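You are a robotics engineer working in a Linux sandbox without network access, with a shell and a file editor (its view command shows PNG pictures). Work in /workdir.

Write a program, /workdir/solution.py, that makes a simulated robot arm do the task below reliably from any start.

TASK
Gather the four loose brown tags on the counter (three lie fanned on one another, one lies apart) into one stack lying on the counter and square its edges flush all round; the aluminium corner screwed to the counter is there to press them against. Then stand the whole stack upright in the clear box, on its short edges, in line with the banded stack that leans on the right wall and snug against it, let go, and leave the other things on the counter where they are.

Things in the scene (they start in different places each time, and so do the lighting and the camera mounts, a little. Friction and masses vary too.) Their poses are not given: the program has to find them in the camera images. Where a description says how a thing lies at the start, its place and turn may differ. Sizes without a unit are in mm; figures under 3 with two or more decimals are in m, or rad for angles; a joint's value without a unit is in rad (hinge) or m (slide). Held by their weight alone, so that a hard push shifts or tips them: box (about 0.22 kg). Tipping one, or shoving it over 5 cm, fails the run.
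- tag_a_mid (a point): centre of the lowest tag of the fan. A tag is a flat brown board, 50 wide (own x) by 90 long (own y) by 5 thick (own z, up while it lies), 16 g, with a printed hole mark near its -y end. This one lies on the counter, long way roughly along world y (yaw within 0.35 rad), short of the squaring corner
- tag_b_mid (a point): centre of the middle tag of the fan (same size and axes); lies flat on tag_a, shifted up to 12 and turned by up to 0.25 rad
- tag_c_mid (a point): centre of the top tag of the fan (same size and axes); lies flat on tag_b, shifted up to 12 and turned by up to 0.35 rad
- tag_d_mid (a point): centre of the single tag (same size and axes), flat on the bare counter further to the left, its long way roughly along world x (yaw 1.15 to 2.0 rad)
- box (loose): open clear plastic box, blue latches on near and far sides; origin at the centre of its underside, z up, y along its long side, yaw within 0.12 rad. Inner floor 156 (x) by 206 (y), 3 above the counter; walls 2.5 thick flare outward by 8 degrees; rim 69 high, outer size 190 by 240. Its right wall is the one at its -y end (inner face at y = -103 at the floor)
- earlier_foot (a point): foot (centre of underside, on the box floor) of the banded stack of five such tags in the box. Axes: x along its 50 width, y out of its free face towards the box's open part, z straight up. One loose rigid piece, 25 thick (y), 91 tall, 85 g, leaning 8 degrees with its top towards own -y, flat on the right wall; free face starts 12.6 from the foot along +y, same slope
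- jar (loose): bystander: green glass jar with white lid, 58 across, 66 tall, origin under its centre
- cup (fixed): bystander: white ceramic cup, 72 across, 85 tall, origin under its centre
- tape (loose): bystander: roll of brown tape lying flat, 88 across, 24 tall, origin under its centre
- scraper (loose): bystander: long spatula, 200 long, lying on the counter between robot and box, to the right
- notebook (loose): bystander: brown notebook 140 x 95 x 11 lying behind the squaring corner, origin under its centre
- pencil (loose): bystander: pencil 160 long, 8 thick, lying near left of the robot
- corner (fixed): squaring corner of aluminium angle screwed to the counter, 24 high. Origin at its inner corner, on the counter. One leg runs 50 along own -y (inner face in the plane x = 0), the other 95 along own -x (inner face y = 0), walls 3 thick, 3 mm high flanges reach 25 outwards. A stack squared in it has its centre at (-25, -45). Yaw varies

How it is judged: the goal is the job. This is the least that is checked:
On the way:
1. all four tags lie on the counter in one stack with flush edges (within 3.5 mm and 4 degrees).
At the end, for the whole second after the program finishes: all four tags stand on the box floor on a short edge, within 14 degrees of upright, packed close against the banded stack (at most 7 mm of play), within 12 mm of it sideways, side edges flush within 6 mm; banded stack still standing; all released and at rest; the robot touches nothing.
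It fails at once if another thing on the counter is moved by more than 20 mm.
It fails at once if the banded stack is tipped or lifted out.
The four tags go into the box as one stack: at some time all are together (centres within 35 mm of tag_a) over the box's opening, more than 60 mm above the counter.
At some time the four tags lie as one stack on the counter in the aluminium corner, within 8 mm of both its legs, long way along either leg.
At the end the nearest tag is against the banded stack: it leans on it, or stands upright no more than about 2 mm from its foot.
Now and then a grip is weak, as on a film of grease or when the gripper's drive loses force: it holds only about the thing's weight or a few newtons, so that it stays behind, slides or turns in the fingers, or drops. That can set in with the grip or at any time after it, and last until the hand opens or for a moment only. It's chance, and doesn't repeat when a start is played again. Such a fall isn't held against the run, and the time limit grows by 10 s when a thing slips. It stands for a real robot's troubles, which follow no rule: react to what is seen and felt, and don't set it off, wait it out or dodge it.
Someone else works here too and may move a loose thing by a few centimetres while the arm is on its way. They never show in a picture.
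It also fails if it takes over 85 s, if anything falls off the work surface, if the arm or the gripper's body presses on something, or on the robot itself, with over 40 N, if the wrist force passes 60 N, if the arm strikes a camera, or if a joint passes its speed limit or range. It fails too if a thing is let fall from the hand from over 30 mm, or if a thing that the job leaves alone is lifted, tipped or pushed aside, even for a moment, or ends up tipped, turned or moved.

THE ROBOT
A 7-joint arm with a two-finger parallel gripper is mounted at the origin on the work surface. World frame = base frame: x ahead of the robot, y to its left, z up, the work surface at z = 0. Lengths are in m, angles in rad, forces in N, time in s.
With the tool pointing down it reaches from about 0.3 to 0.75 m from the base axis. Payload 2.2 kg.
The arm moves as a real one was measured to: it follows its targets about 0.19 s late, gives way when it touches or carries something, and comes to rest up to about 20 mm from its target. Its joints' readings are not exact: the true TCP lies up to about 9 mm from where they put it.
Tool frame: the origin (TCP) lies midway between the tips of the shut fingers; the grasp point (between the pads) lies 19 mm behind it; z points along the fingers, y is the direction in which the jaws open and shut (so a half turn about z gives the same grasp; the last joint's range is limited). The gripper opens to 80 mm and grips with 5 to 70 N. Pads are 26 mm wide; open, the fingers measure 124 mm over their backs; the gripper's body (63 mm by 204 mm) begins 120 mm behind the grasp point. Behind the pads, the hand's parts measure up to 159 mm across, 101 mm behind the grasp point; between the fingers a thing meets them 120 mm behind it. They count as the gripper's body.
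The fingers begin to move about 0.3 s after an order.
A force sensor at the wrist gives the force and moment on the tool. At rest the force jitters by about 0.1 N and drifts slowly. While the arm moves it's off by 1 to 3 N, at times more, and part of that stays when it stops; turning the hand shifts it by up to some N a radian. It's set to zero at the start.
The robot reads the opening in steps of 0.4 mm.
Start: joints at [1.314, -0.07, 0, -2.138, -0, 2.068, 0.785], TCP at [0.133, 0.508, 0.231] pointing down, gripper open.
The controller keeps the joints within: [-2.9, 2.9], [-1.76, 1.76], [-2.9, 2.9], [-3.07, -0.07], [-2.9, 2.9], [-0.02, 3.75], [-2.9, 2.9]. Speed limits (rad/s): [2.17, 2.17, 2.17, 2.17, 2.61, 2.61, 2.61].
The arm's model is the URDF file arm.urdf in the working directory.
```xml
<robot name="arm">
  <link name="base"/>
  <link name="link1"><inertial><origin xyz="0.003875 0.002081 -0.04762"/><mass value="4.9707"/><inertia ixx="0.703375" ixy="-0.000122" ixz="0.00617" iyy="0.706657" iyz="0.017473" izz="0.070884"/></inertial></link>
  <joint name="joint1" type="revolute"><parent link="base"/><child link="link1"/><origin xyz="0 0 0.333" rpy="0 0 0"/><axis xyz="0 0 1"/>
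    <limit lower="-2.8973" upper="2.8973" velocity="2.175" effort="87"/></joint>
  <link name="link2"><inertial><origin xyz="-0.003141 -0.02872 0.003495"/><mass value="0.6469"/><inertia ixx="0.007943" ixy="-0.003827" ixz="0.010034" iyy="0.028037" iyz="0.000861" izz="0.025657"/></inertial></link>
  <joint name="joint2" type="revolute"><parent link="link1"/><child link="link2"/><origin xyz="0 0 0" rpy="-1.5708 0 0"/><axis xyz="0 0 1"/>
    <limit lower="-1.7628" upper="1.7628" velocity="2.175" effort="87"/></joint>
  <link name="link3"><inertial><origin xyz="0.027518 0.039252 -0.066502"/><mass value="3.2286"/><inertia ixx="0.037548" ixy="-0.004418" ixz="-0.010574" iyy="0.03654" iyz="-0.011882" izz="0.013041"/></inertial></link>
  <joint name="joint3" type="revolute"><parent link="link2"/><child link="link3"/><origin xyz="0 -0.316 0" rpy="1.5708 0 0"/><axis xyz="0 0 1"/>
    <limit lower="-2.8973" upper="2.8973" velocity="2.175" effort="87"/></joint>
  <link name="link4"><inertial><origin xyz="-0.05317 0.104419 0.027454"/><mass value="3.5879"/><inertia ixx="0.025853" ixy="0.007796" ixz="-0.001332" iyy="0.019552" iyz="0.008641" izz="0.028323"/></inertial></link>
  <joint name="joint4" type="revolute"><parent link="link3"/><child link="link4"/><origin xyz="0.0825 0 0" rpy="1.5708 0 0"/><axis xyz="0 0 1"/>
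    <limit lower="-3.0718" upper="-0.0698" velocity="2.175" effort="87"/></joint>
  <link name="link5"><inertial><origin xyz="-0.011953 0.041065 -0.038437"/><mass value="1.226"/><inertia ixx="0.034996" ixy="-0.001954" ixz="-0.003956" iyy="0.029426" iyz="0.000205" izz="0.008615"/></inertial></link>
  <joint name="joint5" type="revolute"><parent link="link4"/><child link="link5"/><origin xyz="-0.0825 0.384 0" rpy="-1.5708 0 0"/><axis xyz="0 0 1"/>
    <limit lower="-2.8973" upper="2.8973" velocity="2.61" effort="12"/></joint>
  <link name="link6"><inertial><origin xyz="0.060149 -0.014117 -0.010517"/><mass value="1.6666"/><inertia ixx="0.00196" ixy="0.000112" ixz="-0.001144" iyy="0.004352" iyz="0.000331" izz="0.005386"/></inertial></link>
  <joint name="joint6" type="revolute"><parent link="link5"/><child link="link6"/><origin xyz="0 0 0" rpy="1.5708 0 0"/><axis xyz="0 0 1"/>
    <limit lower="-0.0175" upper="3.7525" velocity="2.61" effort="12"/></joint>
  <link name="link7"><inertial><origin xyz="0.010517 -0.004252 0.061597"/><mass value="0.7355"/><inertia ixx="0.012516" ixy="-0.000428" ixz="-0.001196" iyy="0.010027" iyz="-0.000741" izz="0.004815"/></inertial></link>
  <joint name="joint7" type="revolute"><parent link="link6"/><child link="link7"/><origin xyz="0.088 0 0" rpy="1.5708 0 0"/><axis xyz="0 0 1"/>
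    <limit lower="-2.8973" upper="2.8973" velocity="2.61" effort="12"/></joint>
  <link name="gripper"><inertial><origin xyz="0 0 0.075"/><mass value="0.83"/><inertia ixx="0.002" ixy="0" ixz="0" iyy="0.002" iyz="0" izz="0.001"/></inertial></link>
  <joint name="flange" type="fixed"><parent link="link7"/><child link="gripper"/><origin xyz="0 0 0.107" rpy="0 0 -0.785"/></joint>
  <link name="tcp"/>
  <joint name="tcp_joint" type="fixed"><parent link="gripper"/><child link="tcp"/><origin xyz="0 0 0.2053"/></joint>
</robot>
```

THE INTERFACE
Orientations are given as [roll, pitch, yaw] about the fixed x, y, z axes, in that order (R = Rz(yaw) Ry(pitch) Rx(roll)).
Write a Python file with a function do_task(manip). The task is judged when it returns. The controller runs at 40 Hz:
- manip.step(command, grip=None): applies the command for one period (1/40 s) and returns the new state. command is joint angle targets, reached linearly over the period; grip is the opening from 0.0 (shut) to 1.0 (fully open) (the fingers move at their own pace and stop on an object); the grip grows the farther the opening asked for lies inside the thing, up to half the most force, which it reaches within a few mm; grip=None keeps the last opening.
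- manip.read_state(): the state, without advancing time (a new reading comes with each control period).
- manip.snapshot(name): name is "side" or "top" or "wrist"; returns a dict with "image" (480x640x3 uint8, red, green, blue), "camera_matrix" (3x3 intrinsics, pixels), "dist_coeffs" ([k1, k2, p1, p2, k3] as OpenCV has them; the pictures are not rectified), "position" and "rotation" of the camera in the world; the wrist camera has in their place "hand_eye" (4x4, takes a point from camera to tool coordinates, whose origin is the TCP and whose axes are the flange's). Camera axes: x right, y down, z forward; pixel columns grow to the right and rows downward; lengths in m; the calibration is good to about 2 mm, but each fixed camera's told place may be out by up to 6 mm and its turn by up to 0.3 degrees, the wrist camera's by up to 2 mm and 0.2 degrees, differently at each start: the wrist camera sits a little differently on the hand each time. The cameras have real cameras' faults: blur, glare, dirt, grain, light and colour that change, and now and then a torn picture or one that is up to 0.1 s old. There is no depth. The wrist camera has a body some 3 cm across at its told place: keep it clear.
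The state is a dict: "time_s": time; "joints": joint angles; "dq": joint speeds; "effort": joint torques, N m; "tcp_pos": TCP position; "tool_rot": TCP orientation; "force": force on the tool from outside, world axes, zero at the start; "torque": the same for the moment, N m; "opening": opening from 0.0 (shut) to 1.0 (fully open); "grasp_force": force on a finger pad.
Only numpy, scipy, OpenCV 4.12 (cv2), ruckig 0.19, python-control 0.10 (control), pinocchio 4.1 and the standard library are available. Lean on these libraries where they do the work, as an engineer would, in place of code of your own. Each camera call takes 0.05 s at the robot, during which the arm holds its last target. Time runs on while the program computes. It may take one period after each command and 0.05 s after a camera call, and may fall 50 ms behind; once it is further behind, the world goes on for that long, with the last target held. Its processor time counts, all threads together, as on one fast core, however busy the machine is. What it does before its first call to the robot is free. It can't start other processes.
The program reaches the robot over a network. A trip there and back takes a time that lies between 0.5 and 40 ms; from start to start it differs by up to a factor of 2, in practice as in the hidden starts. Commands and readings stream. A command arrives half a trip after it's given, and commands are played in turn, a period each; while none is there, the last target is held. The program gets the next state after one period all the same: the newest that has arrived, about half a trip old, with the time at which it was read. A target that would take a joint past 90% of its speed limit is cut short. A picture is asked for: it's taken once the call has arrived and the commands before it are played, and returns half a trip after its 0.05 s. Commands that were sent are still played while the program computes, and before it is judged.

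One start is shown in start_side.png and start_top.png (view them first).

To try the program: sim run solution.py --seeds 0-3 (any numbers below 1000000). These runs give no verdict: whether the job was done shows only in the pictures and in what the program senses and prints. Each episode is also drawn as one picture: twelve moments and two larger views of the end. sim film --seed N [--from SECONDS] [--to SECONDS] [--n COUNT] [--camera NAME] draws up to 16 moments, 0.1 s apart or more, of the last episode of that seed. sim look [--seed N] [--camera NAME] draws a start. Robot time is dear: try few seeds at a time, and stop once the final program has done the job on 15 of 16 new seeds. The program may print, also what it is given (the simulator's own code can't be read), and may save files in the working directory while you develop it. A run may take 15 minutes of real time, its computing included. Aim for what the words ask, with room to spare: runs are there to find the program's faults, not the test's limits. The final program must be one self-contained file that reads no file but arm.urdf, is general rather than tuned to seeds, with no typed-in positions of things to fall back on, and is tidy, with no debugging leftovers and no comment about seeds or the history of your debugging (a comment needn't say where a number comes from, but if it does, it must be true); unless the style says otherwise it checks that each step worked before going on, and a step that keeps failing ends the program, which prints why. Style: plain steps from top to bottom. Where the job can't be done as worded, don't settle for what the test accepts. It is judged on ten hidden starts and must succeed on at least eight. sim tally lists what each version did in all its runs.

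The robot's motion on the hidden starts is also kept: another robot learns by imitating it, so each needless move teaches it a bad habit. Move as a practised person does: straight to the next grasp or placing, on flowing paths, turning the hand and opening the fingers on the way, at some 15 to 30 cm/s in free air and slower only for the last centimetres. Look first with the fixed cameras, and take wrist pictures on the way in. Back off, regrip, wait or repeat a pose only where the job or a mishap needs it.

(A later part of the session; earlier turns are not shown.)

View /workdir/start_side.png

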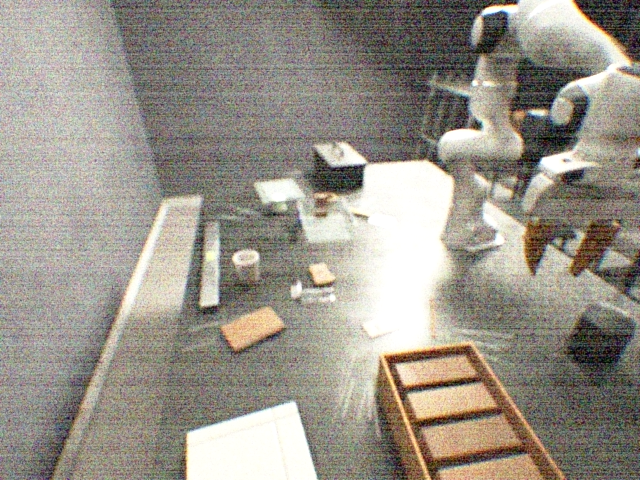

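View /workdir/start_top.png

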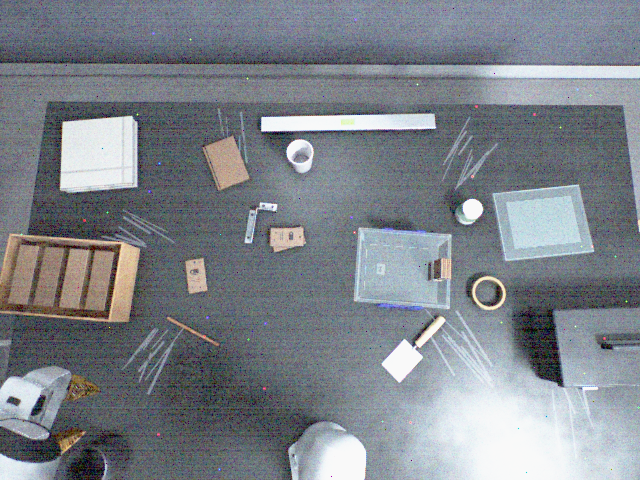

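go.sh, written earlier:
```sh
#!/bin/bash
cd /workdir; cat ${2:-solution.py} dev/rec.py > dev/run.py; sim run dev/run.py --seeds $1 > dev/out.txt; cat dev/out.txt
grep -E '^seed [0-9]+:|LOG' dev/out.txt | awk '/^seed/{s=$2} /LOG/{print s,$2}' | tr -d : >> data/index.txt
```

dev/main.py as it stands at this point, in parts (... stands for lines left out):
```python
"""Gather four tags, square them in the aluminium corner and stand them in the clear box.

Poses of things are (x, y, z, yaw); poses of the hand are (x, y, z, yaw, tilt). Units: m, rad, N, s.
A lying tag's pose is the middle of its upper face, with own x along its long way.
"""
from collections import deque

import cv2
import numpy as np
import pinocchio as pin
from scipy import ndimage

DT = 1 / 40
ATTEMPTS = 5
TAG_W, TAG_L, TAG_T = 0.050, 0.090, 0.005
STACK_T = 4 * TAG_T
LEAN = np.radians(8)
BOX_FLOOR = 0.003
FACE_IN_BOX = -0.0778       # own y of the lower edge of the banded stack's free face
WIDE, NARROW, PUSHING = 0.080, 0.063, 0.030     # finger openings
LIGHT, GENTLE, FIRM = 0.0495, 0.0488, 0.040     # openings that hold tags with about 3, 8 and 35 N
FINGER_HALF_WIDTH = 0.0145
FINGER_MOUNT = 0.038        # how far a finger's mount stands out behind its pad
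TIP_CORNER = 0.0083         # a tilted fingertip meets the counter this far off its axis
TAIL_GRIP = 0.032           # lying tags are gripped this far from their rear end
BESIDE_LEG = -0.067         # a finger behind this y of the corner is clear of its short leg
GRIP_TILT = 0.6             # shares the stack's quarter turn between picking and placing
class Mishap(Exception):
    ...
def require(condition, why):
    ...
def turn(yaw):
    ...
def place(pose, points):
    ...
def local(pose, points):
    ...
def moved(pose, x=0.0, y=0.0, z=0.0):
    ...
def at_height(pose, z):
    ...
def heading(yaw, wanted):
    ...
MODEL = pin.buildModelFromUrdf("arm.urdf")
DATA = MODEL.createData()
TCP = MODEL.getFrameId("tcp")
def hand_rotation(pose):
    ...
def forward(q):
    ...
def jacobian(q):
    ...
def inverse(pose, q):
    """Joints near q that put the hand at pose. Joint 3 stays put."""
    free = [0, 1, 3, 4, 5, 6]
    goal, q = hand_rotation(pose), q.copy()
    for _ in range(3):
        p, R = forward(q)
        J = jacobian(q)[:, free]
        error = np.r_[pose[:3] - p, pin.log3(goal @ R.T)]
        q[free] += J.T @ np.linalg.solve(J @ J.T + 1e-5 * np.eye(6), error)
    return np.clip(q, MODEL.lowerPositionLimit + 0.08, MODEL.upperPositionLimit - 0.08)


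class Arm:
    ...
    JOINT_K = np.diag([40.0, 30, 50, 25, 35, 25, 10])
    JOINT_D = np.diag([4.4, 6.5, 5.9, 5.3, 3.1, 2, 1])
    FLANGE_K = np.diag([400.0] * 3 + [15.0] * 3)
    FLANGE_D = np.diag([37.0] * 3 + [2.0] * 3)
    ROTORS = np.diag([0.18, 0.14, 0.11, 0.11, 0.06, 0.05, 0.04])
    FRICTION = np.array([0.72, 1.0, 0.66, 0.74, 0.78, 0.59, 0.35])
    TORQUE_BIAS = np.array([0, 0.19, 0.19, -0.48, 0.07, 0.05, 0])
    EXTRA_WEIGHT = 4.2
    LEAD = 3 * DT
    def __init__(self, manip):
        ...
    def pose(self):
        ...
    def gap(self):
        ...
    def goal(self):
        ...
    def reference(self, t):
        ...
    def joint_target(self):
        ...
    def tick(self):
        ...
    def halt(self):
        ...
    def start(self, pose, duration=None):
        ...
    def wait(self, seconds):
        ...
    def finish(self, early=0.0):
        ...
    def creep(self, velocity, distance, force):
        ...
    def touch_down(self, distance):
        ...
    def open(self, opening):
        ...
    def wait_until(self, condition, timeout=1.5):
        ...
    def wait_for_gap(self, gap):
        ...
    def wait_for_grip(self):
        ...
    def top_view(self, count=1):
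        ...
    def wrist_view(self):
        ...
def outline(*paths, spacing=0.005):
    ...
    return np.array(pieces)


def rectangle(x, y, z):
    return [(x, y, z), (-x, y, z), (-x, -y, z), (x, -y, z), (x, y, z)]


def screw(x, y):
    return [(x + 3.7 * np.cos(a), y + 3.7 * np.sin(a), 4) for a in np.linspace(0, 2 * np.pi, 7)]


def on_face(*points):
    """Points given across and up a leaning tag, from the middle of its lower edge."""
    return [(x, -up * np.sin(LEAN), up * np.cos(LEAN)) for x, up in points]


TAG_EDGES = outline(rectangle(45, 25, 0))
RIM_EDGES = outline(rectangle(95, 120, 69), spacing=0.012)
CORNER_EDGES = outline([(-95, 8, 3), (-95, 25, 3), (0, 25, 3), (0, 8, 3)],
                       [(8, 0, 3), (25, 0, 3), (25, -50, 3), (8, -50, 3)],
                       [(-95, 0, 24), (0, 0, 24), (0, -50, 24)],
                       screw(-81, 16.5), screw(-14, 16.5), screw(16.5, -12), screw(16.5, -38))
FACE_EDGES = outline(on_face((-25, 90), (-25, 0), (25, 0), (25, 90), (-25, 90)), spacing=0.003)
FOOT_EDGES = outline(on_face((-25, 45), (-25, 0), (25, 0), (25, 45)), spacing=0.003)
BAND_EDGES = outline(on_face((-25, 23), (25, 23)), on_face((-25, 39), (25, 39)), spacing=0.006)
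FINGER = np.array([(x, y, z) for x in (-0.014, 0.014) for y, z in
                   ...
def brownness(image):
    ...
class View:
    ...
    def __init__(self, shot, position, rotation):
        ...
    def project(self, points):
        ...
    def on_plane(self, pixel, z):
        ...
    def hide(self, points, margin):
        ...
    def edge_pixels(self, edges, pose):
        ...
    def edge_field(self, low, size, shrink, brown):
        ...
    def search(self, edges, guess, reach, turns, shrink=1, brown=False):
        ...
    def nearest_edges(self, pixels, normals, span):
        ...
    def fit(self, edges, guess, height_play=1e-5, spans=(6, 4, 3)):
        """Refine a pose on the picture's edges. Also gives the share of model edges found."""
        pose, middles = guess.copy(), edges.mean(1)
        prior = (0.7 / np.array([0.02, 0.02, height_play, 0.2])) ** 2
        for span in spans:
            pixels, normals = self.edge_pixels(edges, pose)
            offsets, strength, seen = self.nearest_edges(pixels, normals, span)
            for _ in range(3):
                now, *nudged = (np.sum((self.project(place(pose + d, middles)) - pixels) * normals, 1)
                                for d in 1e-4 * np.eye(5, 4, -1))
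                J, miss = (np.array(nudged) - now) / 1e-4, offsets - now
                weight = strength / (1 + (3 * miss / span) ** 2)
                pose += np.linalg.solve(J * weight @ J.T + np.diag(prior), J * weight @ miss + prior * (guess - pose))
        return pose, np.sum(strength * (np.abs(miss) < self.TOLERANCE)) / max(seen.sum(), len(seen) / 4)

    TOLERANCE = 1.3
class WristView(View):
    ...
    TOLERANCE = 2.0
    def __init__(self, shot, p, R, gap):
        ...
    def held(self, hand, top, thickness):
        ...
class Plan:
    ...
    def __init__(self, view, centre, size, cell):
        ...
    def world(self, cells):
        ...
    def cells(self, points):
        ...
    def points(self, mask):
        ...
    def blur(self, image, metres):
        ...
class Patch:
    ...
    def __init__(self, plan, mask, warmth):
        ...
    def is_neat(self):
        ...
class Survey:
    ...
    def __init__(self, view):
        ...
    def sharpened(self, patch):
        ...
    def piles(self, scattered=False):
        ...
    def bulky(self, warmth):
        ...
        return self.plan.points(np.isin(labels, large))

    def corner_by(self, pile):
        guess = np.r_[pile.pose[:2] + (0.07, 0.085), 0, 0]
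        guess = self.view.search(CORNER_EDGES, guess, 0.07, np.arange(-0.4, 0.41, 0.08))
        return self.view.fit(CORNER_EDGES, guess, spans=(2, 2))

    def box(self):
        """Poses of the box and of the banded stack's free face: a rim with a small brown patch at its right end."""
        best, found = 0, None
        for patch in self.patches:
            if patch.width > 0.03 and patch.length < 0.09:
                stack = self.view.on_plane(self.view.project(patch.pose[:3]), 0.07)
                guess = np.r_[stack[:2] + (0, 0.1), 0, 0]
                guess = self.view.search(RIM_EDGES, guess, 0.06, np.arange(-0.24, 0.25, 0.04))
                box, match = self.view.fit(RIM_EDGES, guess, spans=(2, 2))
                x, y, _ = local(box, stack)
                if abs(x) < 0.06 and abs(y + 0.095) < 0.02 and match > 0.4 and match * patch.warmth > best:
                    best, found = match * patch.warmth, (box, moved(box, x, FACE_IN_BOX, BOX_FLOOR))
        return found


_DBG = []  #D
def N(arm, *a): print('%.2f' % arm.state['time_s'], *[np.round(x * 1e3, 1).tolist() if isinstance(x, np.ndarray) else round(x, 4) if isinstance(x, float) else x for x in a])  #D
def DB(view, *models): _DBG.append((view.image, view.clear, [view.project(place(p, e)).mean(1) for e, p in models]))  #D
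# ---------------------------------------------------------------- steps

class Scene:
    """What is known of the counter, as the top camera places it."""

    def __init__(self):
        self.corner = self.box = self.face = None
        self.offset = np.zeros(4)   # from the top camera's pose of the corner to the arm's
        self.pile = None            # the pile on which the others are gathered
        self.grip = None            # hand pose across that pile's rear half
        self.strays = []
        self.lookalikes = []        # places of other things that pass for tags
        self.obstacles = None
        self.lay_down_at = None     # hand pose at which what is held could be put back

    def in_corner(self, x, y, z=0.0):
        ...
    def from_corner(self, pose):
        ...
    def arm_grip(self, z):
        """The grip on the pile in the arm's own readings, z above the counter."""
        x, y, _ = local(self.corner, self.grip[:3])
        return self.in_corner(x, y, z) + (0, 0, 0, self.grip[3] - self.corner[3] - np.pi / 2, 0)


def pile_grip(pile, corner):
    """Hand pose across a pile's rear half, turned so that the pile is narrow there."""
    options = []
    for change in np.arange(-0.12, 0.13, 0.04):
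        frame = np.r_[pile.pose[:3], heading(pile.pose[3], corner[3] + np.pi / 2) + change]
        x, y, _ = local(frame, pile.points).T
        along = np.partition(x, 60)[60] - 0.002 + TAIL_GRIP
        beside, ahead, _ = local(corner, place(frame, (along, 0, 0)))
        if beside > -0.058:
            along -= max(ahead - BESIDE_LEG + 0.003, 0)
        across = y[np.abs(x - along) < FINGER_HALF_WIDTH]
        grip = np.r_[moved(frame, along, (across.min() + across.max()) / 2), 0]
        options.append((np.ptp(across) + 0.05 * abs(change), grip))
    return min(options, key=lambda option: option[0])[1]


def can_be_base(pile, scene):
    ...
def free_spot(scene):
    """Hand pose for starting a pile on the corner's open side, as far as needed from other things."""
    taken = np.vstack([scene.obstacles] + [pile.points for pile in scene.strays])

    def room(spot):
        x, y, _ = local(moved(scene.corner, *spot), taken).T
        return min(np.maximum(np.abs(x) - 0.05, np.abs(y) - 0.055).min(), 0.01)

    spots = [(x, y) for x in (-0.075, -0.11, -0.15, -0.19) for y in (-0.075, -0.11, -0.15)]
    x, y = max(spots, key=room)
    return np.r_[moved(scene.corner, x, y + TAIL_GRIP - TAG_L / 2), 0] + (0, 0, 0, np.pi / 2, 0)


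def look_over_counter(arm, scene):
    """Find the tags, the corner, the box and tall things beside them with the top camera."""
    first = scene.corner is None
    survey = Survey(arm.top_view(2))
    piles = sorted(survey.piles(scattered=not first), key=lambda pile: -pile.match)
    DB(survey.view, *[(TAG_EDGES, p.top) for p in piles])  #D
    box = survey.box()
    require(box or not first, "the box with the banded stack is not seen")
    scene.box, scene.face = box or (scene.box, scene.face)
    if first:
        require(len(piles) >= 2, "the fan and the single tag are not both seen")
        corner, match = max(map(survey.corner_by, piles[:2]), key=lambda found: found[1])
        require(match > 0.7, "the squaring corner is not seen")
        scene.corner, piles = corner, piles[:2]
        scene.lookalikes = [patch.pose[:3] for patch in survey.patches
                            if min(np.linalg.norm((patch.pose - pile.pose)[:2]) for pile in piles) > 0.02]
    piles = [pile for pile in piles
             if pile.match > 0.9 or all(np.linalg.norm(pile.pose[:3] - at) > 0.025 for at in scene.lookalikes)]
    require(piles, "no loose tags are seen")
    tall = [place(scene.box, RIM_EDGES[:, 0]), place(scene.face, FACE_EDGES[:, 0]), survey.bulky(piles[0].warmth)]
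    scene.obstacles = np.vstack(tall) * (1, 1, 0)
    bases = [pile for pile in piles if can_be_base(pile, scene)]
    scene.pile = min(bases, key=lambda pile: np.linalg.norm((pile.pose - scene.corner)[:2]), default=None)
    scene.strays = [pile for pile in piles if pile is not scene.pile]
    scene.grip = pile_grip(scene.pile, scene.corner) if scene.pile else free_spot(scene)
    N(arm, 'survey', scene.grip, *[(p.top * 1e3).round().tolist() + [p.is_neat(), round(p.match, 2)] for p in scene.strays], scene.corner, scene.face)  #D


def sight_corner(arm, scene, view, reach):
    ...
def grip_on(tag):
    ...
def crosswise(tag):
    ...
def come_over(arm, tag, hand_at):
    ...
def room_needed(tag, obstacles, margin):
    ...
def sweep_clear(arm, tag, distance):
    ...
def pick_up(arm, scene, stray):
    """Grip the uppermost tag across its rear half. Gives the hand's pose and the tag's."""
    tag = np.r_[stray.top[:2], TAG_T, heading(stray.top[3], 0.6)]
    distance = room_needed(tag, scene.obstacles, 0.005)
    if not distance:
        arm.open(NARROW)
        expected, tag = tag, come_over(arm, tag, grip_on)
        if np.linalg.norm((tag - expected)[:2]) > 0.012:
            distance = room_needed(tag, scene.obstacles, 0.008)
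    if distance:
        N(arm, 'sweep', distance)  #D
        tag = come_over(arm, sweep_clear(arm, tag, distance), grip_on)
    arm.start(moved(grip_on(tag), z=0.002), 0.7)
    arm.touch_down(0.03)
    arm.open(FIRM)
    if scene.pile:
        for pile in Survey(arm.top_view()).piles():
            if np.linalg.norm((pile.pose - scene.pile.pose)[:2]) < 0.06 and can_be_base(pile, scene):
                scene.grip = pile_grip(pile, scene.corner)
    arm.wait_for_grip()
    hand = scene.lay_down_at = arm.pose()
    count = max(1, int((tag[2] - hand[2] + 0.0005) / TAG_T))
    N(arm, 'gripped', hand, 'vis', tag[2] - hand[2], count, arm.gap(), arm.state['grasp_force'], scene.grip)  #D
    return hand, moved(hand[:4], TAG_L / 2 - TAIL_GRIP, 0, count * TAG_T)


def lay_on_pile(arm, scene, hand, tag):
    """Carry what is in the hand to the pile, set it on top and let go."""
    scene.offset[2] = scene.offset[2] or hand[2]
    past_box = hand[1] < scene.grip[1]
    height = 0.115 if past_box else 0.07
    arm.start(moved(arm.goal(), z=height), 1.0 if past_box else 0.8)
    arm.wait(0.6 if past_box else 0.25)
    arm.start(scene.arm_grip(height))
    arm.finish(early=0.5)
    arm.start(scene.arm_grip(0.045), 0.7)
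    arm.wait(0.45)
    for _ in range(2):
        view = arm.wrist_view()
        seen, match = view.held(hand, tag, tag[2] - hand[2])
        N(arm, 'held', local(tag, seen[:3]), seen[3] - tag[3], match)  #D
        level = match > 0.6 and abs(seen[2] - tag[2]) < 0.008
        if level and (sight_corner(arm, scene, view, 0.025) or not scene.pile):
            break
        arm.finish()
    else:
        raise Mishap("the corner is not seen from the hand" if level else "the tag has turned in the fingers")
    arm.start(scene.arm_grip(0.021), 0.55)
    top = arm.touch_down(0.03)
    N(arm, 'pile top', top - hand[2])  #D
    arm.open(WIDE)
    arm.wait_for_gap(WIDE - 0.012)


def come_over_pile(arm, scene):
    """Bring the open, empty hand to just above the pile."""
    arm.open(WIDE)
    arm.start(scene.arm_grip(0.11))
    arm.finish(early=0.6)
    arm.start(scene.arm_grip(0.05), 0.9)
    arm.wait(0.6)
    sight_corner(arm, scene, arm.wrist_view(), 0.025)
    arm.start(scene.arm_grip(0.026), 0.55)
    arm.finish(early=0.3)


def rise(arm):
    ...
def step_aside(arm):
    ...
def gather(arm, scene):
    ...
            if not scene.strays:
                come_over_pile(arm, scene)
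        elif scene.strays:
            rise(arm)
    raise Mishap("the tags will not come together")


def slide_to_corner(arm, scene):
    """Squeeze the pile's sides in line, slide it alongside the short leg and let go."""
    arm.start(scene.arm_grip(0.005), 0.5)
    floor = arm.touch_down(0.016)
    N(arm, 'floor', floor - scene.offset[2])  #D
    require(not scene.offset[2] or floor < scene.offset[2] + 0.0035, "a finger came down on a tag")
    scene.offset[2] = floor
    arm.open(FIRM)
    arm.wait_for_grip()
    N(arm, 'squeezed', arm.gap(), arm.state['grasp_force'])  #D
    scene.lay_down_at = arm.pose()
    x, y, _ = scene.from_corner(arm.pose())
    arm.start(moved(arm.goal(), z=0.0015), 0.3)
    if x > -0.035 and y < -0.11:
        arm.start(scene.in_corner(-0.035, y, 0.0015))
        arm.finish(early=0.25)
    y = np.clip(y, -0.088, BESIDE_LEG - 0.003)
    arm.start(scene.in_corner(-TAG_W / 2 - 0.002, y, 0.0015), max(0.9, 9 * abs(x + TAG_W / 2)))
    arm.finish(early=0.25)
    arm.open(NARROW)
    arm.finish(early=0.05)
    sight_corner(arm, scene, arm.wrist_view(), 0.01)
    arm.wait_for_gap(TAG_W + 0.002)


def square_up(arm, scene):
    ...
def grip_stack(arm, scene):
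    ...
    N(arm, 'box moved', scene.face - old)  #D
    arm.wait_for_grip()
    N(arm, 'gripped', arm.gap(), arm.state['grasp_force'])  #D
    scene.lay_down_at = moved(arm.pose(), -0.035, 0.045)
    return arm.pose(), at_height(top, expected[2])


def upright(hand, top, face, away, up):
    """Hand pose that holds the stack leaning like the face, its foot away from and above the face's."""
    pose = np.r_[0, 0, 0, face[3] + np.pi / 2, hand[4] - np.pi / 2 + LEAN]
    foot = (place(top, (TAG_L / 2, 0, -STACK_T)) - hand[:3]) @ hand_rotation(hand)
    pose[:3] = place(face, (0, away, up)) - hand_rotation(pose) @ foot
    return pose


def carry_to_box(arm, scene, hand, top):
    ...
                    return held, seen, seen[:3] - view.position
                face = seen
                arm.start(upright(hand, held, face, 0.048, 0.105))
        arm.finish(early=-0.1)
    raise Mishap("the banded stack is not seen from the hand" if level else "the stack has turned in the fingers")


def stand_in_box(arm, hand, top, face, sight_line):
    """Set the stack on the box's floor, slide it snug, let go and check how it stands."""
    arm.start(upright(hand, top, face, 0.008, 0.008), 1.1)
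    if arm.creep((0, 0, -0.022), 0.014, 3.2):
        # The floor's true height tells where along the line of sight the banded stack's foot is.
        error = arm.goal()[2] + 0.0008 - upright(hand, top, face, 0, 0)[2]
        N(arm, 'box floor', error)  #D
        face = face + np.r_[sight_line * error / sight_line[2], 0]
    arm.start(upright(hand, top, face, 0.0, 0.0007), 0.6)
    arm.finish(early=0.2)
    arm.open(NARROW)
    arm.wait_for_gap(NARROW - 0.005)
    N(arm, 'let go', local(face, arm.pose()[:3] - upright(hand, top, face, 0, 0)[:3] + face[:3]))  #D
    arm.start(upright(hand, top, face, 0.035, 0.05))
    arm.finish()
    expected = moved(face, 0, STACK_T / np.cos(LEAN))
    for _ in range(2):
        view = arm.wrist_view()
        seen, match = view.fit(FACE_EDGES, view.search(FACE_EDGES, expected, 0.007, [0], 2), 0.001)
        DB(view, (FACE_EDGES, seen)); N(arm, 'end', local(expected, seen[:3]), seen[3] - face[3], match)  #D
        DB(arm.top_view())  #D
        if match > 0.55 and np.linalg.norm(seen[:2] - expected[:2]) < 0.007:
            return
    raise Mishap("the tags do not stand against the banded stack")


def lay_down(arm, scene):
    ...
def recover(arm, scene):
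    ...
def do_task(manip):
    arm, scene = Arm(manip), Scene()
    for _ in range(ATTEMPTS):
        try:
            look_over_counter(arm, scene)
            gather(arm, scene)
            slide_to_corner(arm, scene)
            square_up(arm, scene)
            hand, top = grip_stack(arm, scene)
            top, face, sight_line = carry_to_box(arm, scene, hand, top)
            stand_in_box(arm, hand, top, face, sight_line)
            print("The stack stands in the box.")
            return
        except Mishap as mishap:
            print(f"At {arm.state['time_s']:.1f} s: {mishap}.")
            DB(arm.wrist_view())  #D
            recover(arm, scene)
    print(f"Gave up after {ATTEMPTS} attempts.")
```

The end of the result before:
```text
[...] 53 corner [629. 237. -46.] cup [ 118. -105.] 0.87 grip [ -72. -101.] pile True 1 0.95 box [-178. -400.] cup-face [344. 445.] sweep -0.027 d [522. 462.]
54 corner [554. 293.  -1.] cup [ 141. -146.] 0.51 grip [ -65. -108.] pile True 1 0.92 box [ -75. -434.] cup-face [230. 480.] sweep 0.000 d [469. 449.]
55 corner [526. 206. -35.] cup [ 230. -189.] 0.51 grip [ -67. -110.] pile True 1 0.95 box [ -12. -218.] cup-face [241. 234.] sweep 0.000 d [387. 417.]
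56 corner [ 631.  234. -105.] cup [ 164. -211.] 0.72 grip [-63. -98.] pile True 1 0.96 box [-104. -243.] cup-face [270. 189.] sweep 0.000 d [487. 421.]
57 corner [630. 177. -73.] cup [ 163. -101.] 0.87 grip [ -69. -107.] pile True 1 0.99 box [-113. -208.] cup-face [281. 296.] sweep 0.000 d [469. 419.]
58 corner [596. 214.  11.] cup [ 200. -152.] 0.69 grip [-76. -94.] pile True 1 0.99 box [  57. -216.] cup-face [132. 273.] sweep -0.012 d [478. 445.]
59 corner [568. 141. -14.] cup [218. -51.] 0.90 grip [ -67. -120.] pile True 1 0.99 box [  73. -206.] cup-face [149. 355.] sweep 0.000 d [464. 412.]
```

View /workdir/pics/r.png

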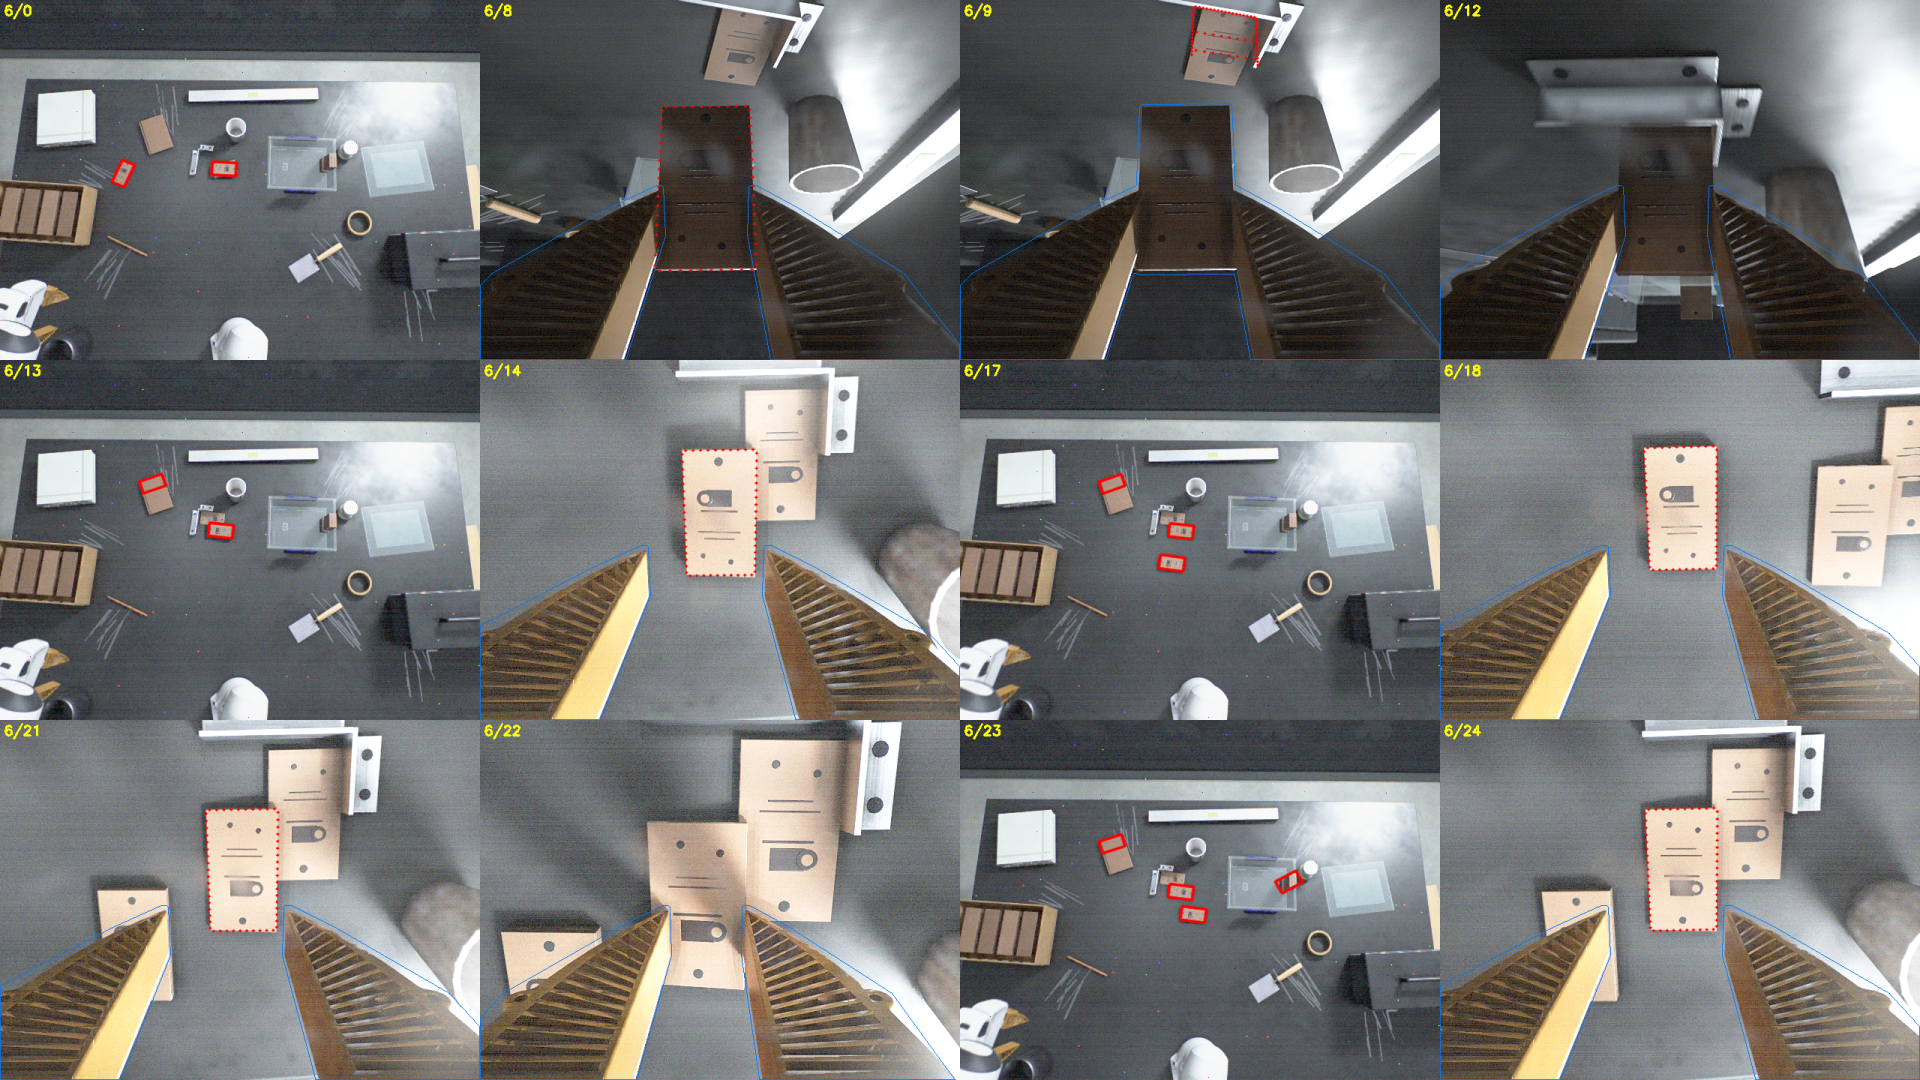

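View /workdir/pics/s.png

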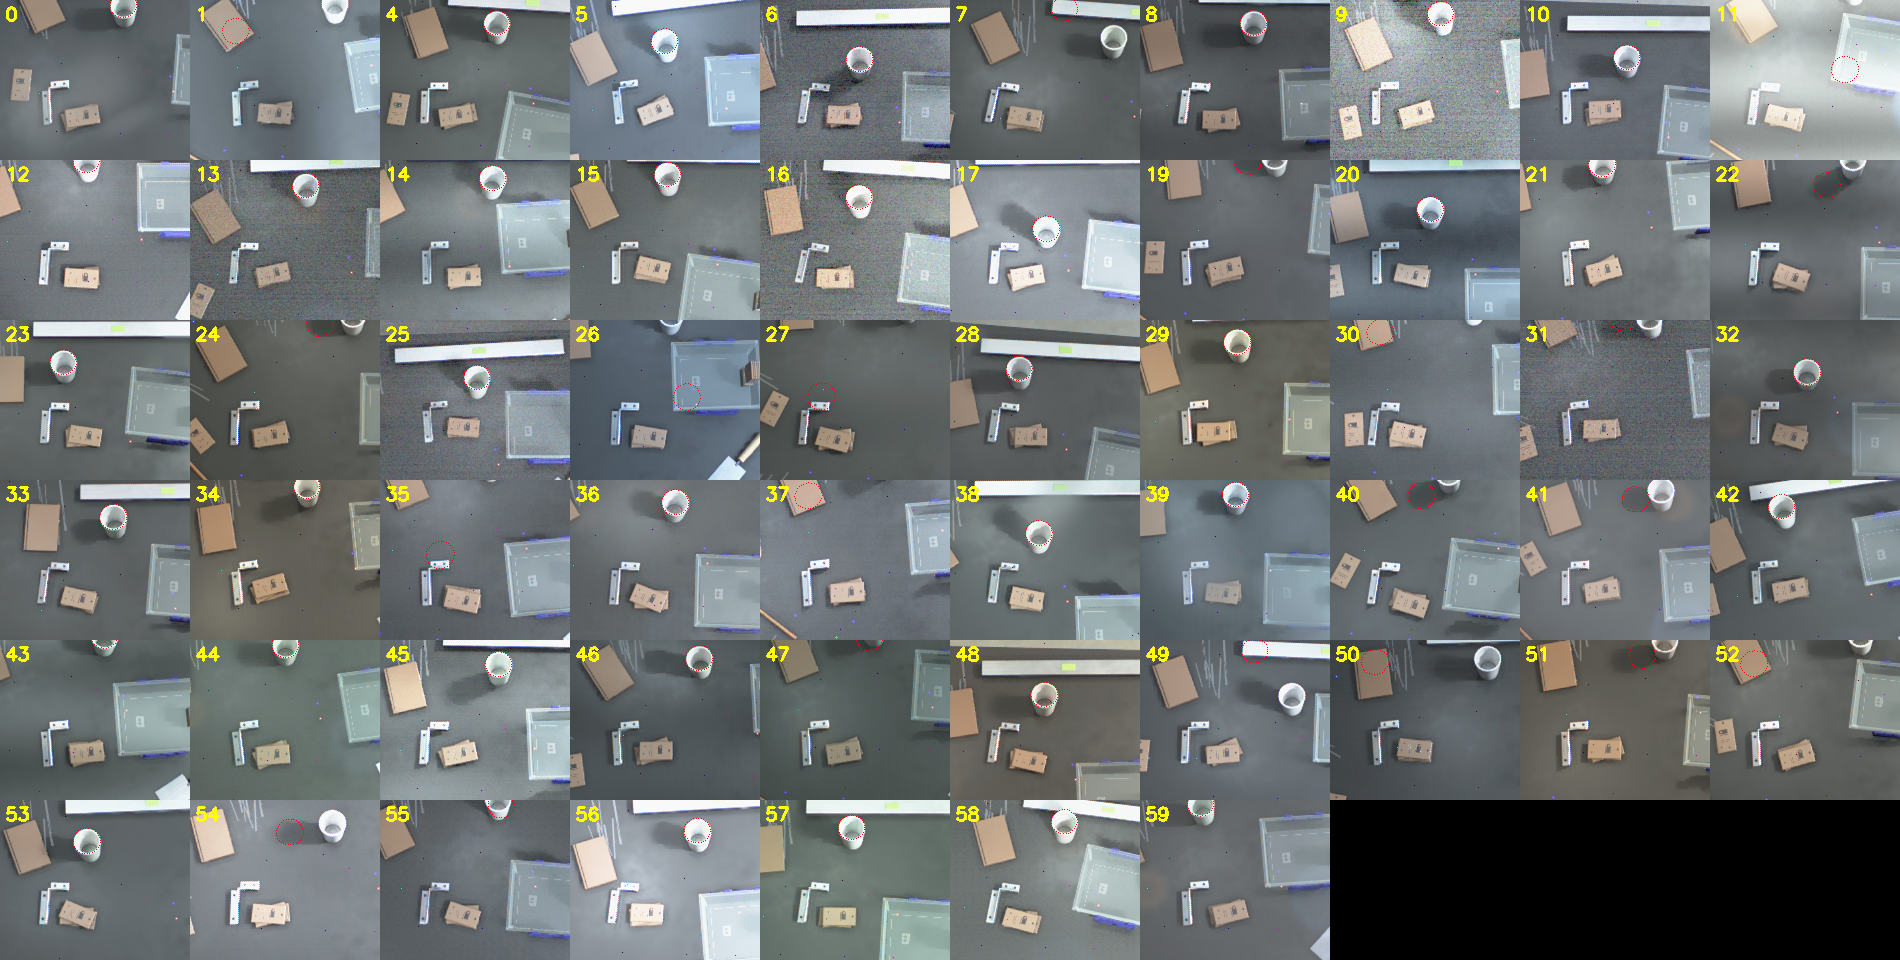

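```bash
cd /workdir; cat > dev/ed.py <<'E'
s=open('/workdir/dev/main.py').read()
def rep(a,b):
    global s
    assert s.count(a)>=1,a
    s=s.replace(a,b)
def between(a,b,new):
    global s
    i=s.index(a); j=s.index(b,i) if b else len(s); s=s[:i]+new+s[j:]
def save(): open('/workdir/dev/main.py','w').write(s)
E
python3 - <<'E'
exec(open('dev/ed.py').read())
rep("def screw(x, y):\n    return [(x + 3.7 * np.cos(a), y + 3.7 * np.sin(a), 4) for a in np.linspace(0, 2 * np.pi, 7)]",
"def circle(x, y, z, radius, sides):\n    return [(x + radius * np.cos(a), y + radius * np.sin(a), z) for a in np.linspace(0, 2 * np.pi, sides + 1)]")
rep("screw(-81, 16.5), screw(-14, 16.5), screw(16.5, -12), screw(16.5, -38))","*(circle(x, y, 4, 3.7, 6) for x, y in [(-81, 16.5), (-14, 16.5), (16.5, -12), (16.5, -38)]))\nCUP_EDGES = outline(circle(0, 0, 85, 36, 32), spacing=0.01)")
rep("    def box(self):",'''    def cup_by(self, corner):
        """Points of the cup's rim if it stands close to the corner's open side."""
        guess = self.view.search(CUP_EDGES, moved(corner, 0.06, -0.12), 0.085, [0])
        cup, match = self.view.fit(CUP_EDGES, guess, spans=(2, 2))
        return place(cup, CUP_EDGES[:, 0]) if match > 0.62 else np.empty((0, 3))

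    def box(self):''')
rep("survey.bulky(piles[0].warmth)]","survey.bulky(piles[0].warmth),\n            survey.cup_by(scene.corner)]")
rep("        self.grip = None            # hand pose across that pile's rear half","        self.grip = None            # how to take that pile")
rep("x, y, _ = local(self.corner, self.grip[:3])","x, y, _ = local(self.corner, self.grip.hand[:3])")
rep("self.grip[3] - self.corner[3]","self.grip.hand[3] - self.corner[3]")
rep("from collections import deque","from collections import deque, namedtuple")
rep("class Scene:",'''Grip = namedtuple("Grip", "hand opening ahead")     # ahead: how far the pile reaches in front of the hand


class Scene:''')
rep('''"""Hand pose across a pile's rear half, turned so that the pile is narrow there."""''','''"""A grip across a pile's rear half, turned so that the pile is narrow there."""''')
between("        grip = np.r_[moved(frame, along","    return min(options",'''        hand = np.r_[moved(frame, along, (across.min() + across.max()) / 2), 0]
        grip = Grip(hand, np.clip(np.ptp(across) + 0.014, NARROW, WIDE), x.max() - along)
        options.append((np.ptp(across) + 0.05 * abs(change), grip))
''')
rep('''"""Hand pose for starting a pile''','''"""The grip for a new pile''')
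rep("    return np.r_[moved(scene.corner, x, y + TAIL_GRIP - TAG_L / 2), 0] + (0, 0, 0, np.pi / 2, 0)","    hand = np.r_[moved(scene.corner, x, y + TAIL_GRIP - TAG_L / 2), 0] + (0, 0, 0, np.pi / 2, 0)\n    return Grip(hand, NARROW, TAG_L - TAIL_GRIP + 0.01)")
rep("N(arm, 'survey', scene.grip, *[(p.top * 1e3).round().tolist() + [p.is_neat(), round(p.match, 2)]","N(arm, 'survey', *scene.grip, 'line', working_line(scene), *[(p.top * 1e3).round().tolist() + [bool(p.is_neat()), round(float(p.match), 2)]")
rep("arm.state['grasp_force'], scene.grip)","arm.state['grasp_force'], scene.grip.hand)")
rep("scene.grip[1]","scene.grip.hand[1]")
rep("    arm.open(WIDE)\n    arm.wait_for_gap(WIDE - 0.012)","    arm.open(scene.grip.opening)\n    arm.wait_for_gap(scene.grip.opening - 0.008)")
rep("    arm.open(WIDE)\n    arm.start(scene.arm_grip(0.11))","    arm.open(scene.grip.opening)\n    arm.start(scene.arm_grip(0.11))")
between("def slide_to_corner(","def upright(",'''def working_line(scene):
    """The x of the corner's frame at which to square: at the short leg, unless something tall is in the way."""
    x, y, _ = local(scene.corner, scene.obstacles).T
    beside = (x > -0.04) & (y > -0.16) & (y < -0.045)
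    room = x[beside].min(initial=1.0) - (NARROW / 2 + FINGER_MOUNT + 0.005)
    return -TAG_W / 2 if room > -TAG_W / 2 - 0.001 else np.clip(room, -0.068, -TAG_W / 2 - 0.008)


def slide_to_corner(arm, scene, line):
    """Squeeze the pile's sides in line, slide it up to the corner and let go."""
    arm.start(scene.arm_grip(0.005), 0.5)
    floor = arm.touch_down(0.016)
    N(arm, 'floor', floor - scene.offset[2])  #D
    require(not scene.offset[2] or floor < scene.offset[2] + 0.0035, "a finger did not get down beside the pile")
    scene.offset[2] = floor
    arm.open(FIRM)
    arm.wait_for_grip()
    N(arm, 'squeezed', arm.gap(), arm.state['grasp_force'])  #D
    scene.lay_down_at = arm.pose()
    x, y, _ = scene.from_corner(arm.pose())
    arm.start(moved(arm.goal(), z=0.0015), 0.3)
    if x > -0.035 and y < -0.11:
        arm.start(scene.in_corner(-0.035, y, 0.0015))
        arm.finish(early=0.25)
    y = min(max(y, -scene.grip.ahead - 0.008), BESIDE_LEG - 0.003)
    arm.start(scene.in_corner(line - 0.002, y, 0.0015), max(0.9, 9 * abs(x - line)))
    arm.finish(early=0.25)
    arm.open(NARROW - 0.004)
    arm.finish(early=0.05)
    sight_corner(arm, scene, arm.wrist_view(), 0.01)
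    arm.wait_for_gap(TAG_W + 0.002)


def push_ends_flush(arm, scene, line):
    """Go round behind the pile and push all its tags up to the long leg."""
    flush = -TAG_L - FINGER_HALF_WIDTH
    rear = scene.from_corner(arm.pose())[1] - TAIL_GRIP
    arm.start(scene.in_corner(line - 0.001, rear - FINGER_HALF_WIDTH - 0.006, 0.0007), 0.75)
    arm.finish(early=0.45)
    arm.open(PUSHING)
    arm.wait_for_gap(PUSHING + 0.008)
    arm.start(scene.in_corner(line, flush - 0.004, 0.0007), 0.7)
    felt = arm.creep(0.02 * turn(arm.goal()[3])[:, 0], 0.012, 3.5)
    reached = scene.from_corner(arm.pose())[1]
    N(arm, 'pushed', felt, reached - flush)  #D
    require(felt and abs(reached - flush) < 0.006, "the tags do not reach the corner's long leg")
    arm.start(moved(arm.goal(), -0.004), 0.3)


def pinch_sides_flush(arm, scene, line):
    """Let the pads slide along the lightly pinched stack, which turns any askew tag straight."""
    arm.open(NARROW + 0.004)
    DB(arm.wrist_view())  #D
    arm.wait_for_gap(NARROW - 0.003)
    arm.start(scene.in_corner(line - 0.001, BESIDE_LEG - 0.013), 0.55)
    arm.wait(0.2)
    arm.open(LIGHT)
    arm.wait_for_gap(TAG_W + 0.002)
    arm.start(scene.in_corner(line + 0.0005, BESIDE_LEG), 0.8)
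    arm.finish(early=0.2)
    N(arm, 'pressed', scene.from_corner(arm.pose()), arm.state['force'] / 1e3, arm.gap(), arm.state['grasp_force'])  #D
    require(arm.gap() < TAG_W + 0.0005, "a tag lies askew in the stack")


def slide_along_leg(arm, scene, x):
    arm.open(FIRM)
    arm.wait_for_grip()
    arm.start(scene.in_corner(x, scene.from_corner(arm.pose())[1] - 0.0015, 0.001), 0.8)
    arm.finish(early=0.15)


def square_up(arm, scene):
    """Make the pile one flush stack in the corner. Ends with the fingers open beside its free end."""
    line = working_line(scene)
    slide_to_corner(arm, scene, line)
    push_ends_flush(arm, scene, line)
    pinch_sides_flush(arm, scene, line)
    if line < -TAG_W / 2:
        # Only the upright hand fits in the corner itself: seat the stack there, then bring it out again.
        arm.open(TAG_W + 0.003)
        arm.wait_for_gap(TAG_W + 0.001)
        slide_along_leg(arm, scene, -TAG_W / 2)
        arm.start(moved(arm.goal(), 0.001, 0, -0.001), 0.3)
        arm.open(TAG_W + 0.004)
        arm.wait_for_gap(TAG_W + 0.003)
        DB(arm.wrist_view())  #D
        slide_along_leg(arm, scene, line)
    arm.open(NARROW)
    DB(arm.wrist_view())  #D
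    arm.wait_for_gap(TAG_W + 0.003)
    return line


def grip_stack(arm, scene, line):
    """Take the squared stack by its free end with the hand tilted. Gives the hand's pose and the top tag's."""
    lift = TIP_CORNER * np.sin(GRIP_TILT)
    arm.start(scene.in_corner(line - 0.001, BESIDE_LEG - 0.003, lift + 0.003) + (0, 0, 0, 0, GRIP_TILT))
    arm.finish(early=0.25)
    height = arm.touch_down(0.012)
    N(arm, 'tilt floor', height - lift - scene.offset[2])  #D
    require(height < scene.offset[2] + lift + 0.0022, "a finger did not get down beside the stack")
    arm.open(FIRM)
    view = arm.wrist_view()
    expected = scene.in_corner(line, -TAG_L / 2 - 0.003, STACK_T)[:4]
    top, match = view.fit(TAG_EDGES, view.search(TAG_EDGES, expected, 0.01, [0], 2, brown=True), 0.002)
    DB(view, (TAG_EDGES, top)); N(arm, 'stack', local(expected, top[:3]), top[3] - expected[3], match)  #D
    arm.wait_for_grip()
    N(arm, 'gripped', arm.gap(), arm.state['grasp_force'])  #D
    scene.lay_down_at = moved(arm.pose(), -0.03, line + 0.09)
    return arm.pose(), expected


''')
between("    for _ in range(3):\n        view = arm.wrist_view()\n        held, match","def stand_in_box",'''    for next_try in (0.0, 0.03, -0.06, 0.03):
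        view = arm.wrist_view()
        held, match = view.held(hand, top, STACK_T)
        N(arm, 'held', local(top, held[:3]), held[3] - top[3], match, arm.gap(), arm.state['grasp_force'])  #D
        level = match > 0.6 and abs(held[2] - top[2]) < 0.006
        require(level or not next_try, "the stack has turned in the fingers")
        guess = view.search(np.vstack([FOOT_EDGES, BAND_EDGES]), face, 0.05, np.arange(-0.16, 0.17, 0.08), 2, brown=True)
        seen, match = view.fit(FOOT_EDGES, guess)
        DB(view, (FOOT_EDGES, seen), (BAND_EDGES, seen)); N(arm, 'face', seen, match, seen - face)  #D
        if level and match > 0.8 and np.linalg.norm((seen - face)[:2]) < 0.022:
            return held, seen, seen[:3] - view.position
        face = seen if match > 0.8 else moved(face, 0, next_try)
        arm.start(upright(hand, top, face, 0.048, 0.105))
        arm.finish()
    raise Mishap("the banded stack is not seen from the hand")


''')
rep("            slide_to_corner(arm, scene)\n            square_up(arm, scene)\n            hand, top = grip_stack(arm, scene)","            line = square_up(arm, scene)\n            hand, top = grip_stack(arm, scene, line)")
save()
E
cat > dev/sum.sh <<'E'
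grep -vE "drawn|LOG|printed|^[0-9]+ run" dev/out.txt | sed 's/  peaks (forces smoothed over 0.04 s; joint_speed as a share of its limit)//' | cut -c1-190
E
dev/go.sh 6,17,26,10 dev/main.py >/dev/null; bash dev/sum.sh
```

```text
seed 6: ran (27.57 s, 0.07 s of it while the program computed)
: {'wrist_N': 5.86, 'joint_speed': 0.81}
    0.00 survey [591.0, 38.5, 10.0, 1710.3, 0.0] 0.0789 0.0726 line -0.033 [569.0, 430.0, 10.0, 2776.0, True, 0.99] [661.1, 150.9, 0.0, -98.9] [607.5, -301.8, 3.0, -31.2]
    2.51 tag [580.1, 438.2, 11.5, -341.0] 0.9957 top-wrist [11.5, 8.2, 6.5, 25.0]
    4.15 gripped [567.7, 442.6, 5.7, -344.3, -0.7] vis 0.0058 1 0.0464 35.0078 [589.4, 38.0, 10.0, 1689.4, 0.0]
    6.58 held [-0.5, -0.3, 1.3] 0.0081 0.9709
    6.58 corner [666.5, 153.5, 8.6, -68.9] 0.914 [5.3, 2.7, 8.6, 30.0]
    7.53 pile top 0.0152
    8.93 floor -0.0005
    9.66 squeezed 0.0483 33.9553
    10.58 corner [668.7, 153.6, 6.1, -81.3] 0.8753 [7.6, 2.7, 6.1, 17.6]
    12.79 pushed True 0.0021
    14.85 pressed [-34.5, -73.0, -0.3] [-2.4, -3.6, 0.8] 0.0495 2.4108
    19.97 tilt floor -0.002
    19.99 stack [-4.9, 0.7, 0.3] -0.0093 0.8807
    20.52 gripped 0.0468 35.1015
    22.88 held [-2.2, 0.3, -2.4] 0.0033 0.9352 0.0468 34.9979
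    22.88 face [614.3, -299.8, 8.2, -2.7] 0.9168 [6.8, 2.0, 0.0, 10.9]
    24.41 box floor -0.0011
    25.36 let go [-0.2, 0.0, 0.9]
    26.16 end [0.1, 3.4, 3.5] 0.0613 0.9842
    The stack stands in the box.
seed 17: ran (22.93 s, 0.08 s of it while the program computed)
: {'wrist_N': 10.37, 'joint_speed': 0.81}
    0.00 survey [517.3, 126.5, 10.0, 1546.3, 0.0] 0.0772 0.0707 line -0.025 [500.0, 401.0, 10.0, 3061.0, True, 0.99] [596.4, 235.9, 0.0, -53.9] [567.6, -252.3, 3.0, -32.2]
    2.29 tag [515.5, 402.3, 10.5, -54.8] 0.9954 top-wrist [15.7, 1.6, 5.5, 26.1]
    3.93 gripped [503.0, 402.8, 5.1, -58.3, -0.1] vis 0.0055 1 0.0464 34.9992 [517.2, 126.2, 10.0, 1552.6, 0.0]
    5.88 held [-1.4, 0.6, 0.7] 0.0034 0.9874
    5.88 corner [606.5, 235.0, 8.1, -29.2] 0.8654 [10.1, -0.9, 8.1, 24.7]
    6.67 pile top 0.0153
    8.02 floor -0.0004
    8.72 squeezed 0.0483 33.659
    9.64 corner [607.8, 233.9, 5.7, -33.9] 0.8693 [11.4, -2.0, 5.7, 20.0]
    11.66 pushed True -0.0039
    13.72 pressed [-26.2, -77.4, -0.0] [-2.4, -8.1, 2.2] 0.0499 8.7627
    15.40 tilt floor -0.0003
    15.43 stack [-5.3, 2.3, 0.5] -0.038 0.9082
    15.96 gripped 0.0476 34.5299
    18.33 held [-4.6, 1.5, -1.0] 0.0003 0.8999 0.0476 34.3357
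    18.33 face [582.1, -256.7, 7.7, -8.6] 0.9876 [14.6, -4.3, 0.0, 3.6]
    19.77 box floor 0.0016
    20.72 let go [-0.4, -0.8, 0.4]
    21.52 end [0.8, 1.2, 0.3] 0.0568 0.902
    The stack stands in the box.
seed 26: ran (26.83 s, 0.09 s of it while the program computed)
: {'wrist_N': 9.24, 'joint_speed': 0.78}
    0.00 survey [457.2, 32.6, 10.0, 1512.0, 0.0] 0.0732 0.0673 line -0.068 [599.0, 350.0, 10.0, 3020.0, True, 0.99] [531.3, 130.1, -0.0, -1.3] [630.3, -208.1, 3.0, 46.4]
    2.71 tag [611.9, 356.6, 8.7, -91.3] 0.9781 top-wrist [13.0, 6.9, 3.7, 30.5]
    4.22 gripped [599.3, 357.6, 5.3, -94.9, 0.1] vis 0.0034 1 0.0464 35.0274 [457.6, 32.2, 10.0, 1520.9, 0.0]
    6.44 held [-1.2, 1.0, -0.2] -0.0034 0.9598
    6.44 corner [542.3, 130.5, 3.8, 30.3] 0.9181 [11.0, 0.4, 3.8, 31.6]
    7.26 pile top 0.0144
    8.58 floor -0.0012
    9.23 squeezed 0.0483 34.1352
    10.16 corner [542.6, 130.8, 4.8, 27.5] 0.8645 [11.2, 0.7, 4.8, 28.8]
    12.34 pushed True -0.0
    14.40 pressed [-69.2, -76.2, -0.3] [-1.1, -7.9, 1.3] 0.0495 4.7529
    19.39 tilt floor -0.0007
    19.42 stack [-10.4, 3.2, -2.3] 0.0206 0.8359
    19.95 gripped 0.0476 34.693
    22.30 held [-10.6, 2.1, -1.1] 0.0138 0.7557 0.0476 34.6056
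    22.30 face [647.5, -211.6, 7.1, 78.2] 0.9879 [17.1, -3.5, 0.0, 2.9]
    23.66 box floor 0.0042
    24.61 let go [0.1, 0.3, 0.2]
    25.41 end [0.9, 3.1, 1.4] 0.0239 0.929
    The stack stands in the box.
seed 10: ran (26.94 s, 0.07 s of it while the program computed)
: {'wrist_N': 6.08, 'joint_speed': 0.83}
    0.00 survey [621.4, 62.8, 10.0, 1818.2, 0.0] 0.08 0.0748 line -0.0488 [508.0, 414.0, 10.0, 2715.0, True, 0.99] [677.0, 179.4, 0.0, 82.0] [572.7, -273.3, 3.0, -88.6]
    2.32 tag [514.7, 423.7, 7.9, -394.3] 0.9974 top-wrist [6.3, 9.5, 2.9, 32.5]
    3.77 gripped [503.1, 428.5, 5.3, -398.0, -0.3] vis 0.0026 1 0.0464 34.993 [620.8, 63.3, 10.0, 1818.7, 0.0]
    6.22 held [-1.5, 1.9, -2.0] -0.0065 0.9832
    6.22 corner [678.3, 179.9, 6.1, 116.5] 0.9803 [1.3, 0.5, 6.1, 34.5]
    7.06 pile top 0.0159
    8.56 floor -0.0
    9.28 squeezed 0.0491 32.3287
    10.21 corner [679.5, 181.4, 4.1, 106.7] 0.8615 [2.4, 2.0, 4.1, 24.7]
    12.27 pushed True -0.0025
    14.32 pressed [-47.5, -75.4, 0.4] [2.2, -4.7, -0.4] 0.0495 4.7592
    19.34 tilt floor -0.0005
    19.37 stack [-1.4, 4.3, 3.2] -0.0109 0.7508
    19.90 gripped 0.0476 35.0302
    22.25 held [-3.7, 2.7, -1.0] 0.0021 0.9008 0.0476 34.9778
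    22.25 face [575.5, -274.0, 8.3, -59.6] 0.997 [2.9, -0.7, 0.0, 4.3]
    23.77 box floor 0.0015
    24.72 let go [-0.6, -0.2, 0.1]
    25.52 end [-0.0, -1.7, -2.4] 0.0458 0.998
    The stack stands in the box.
```

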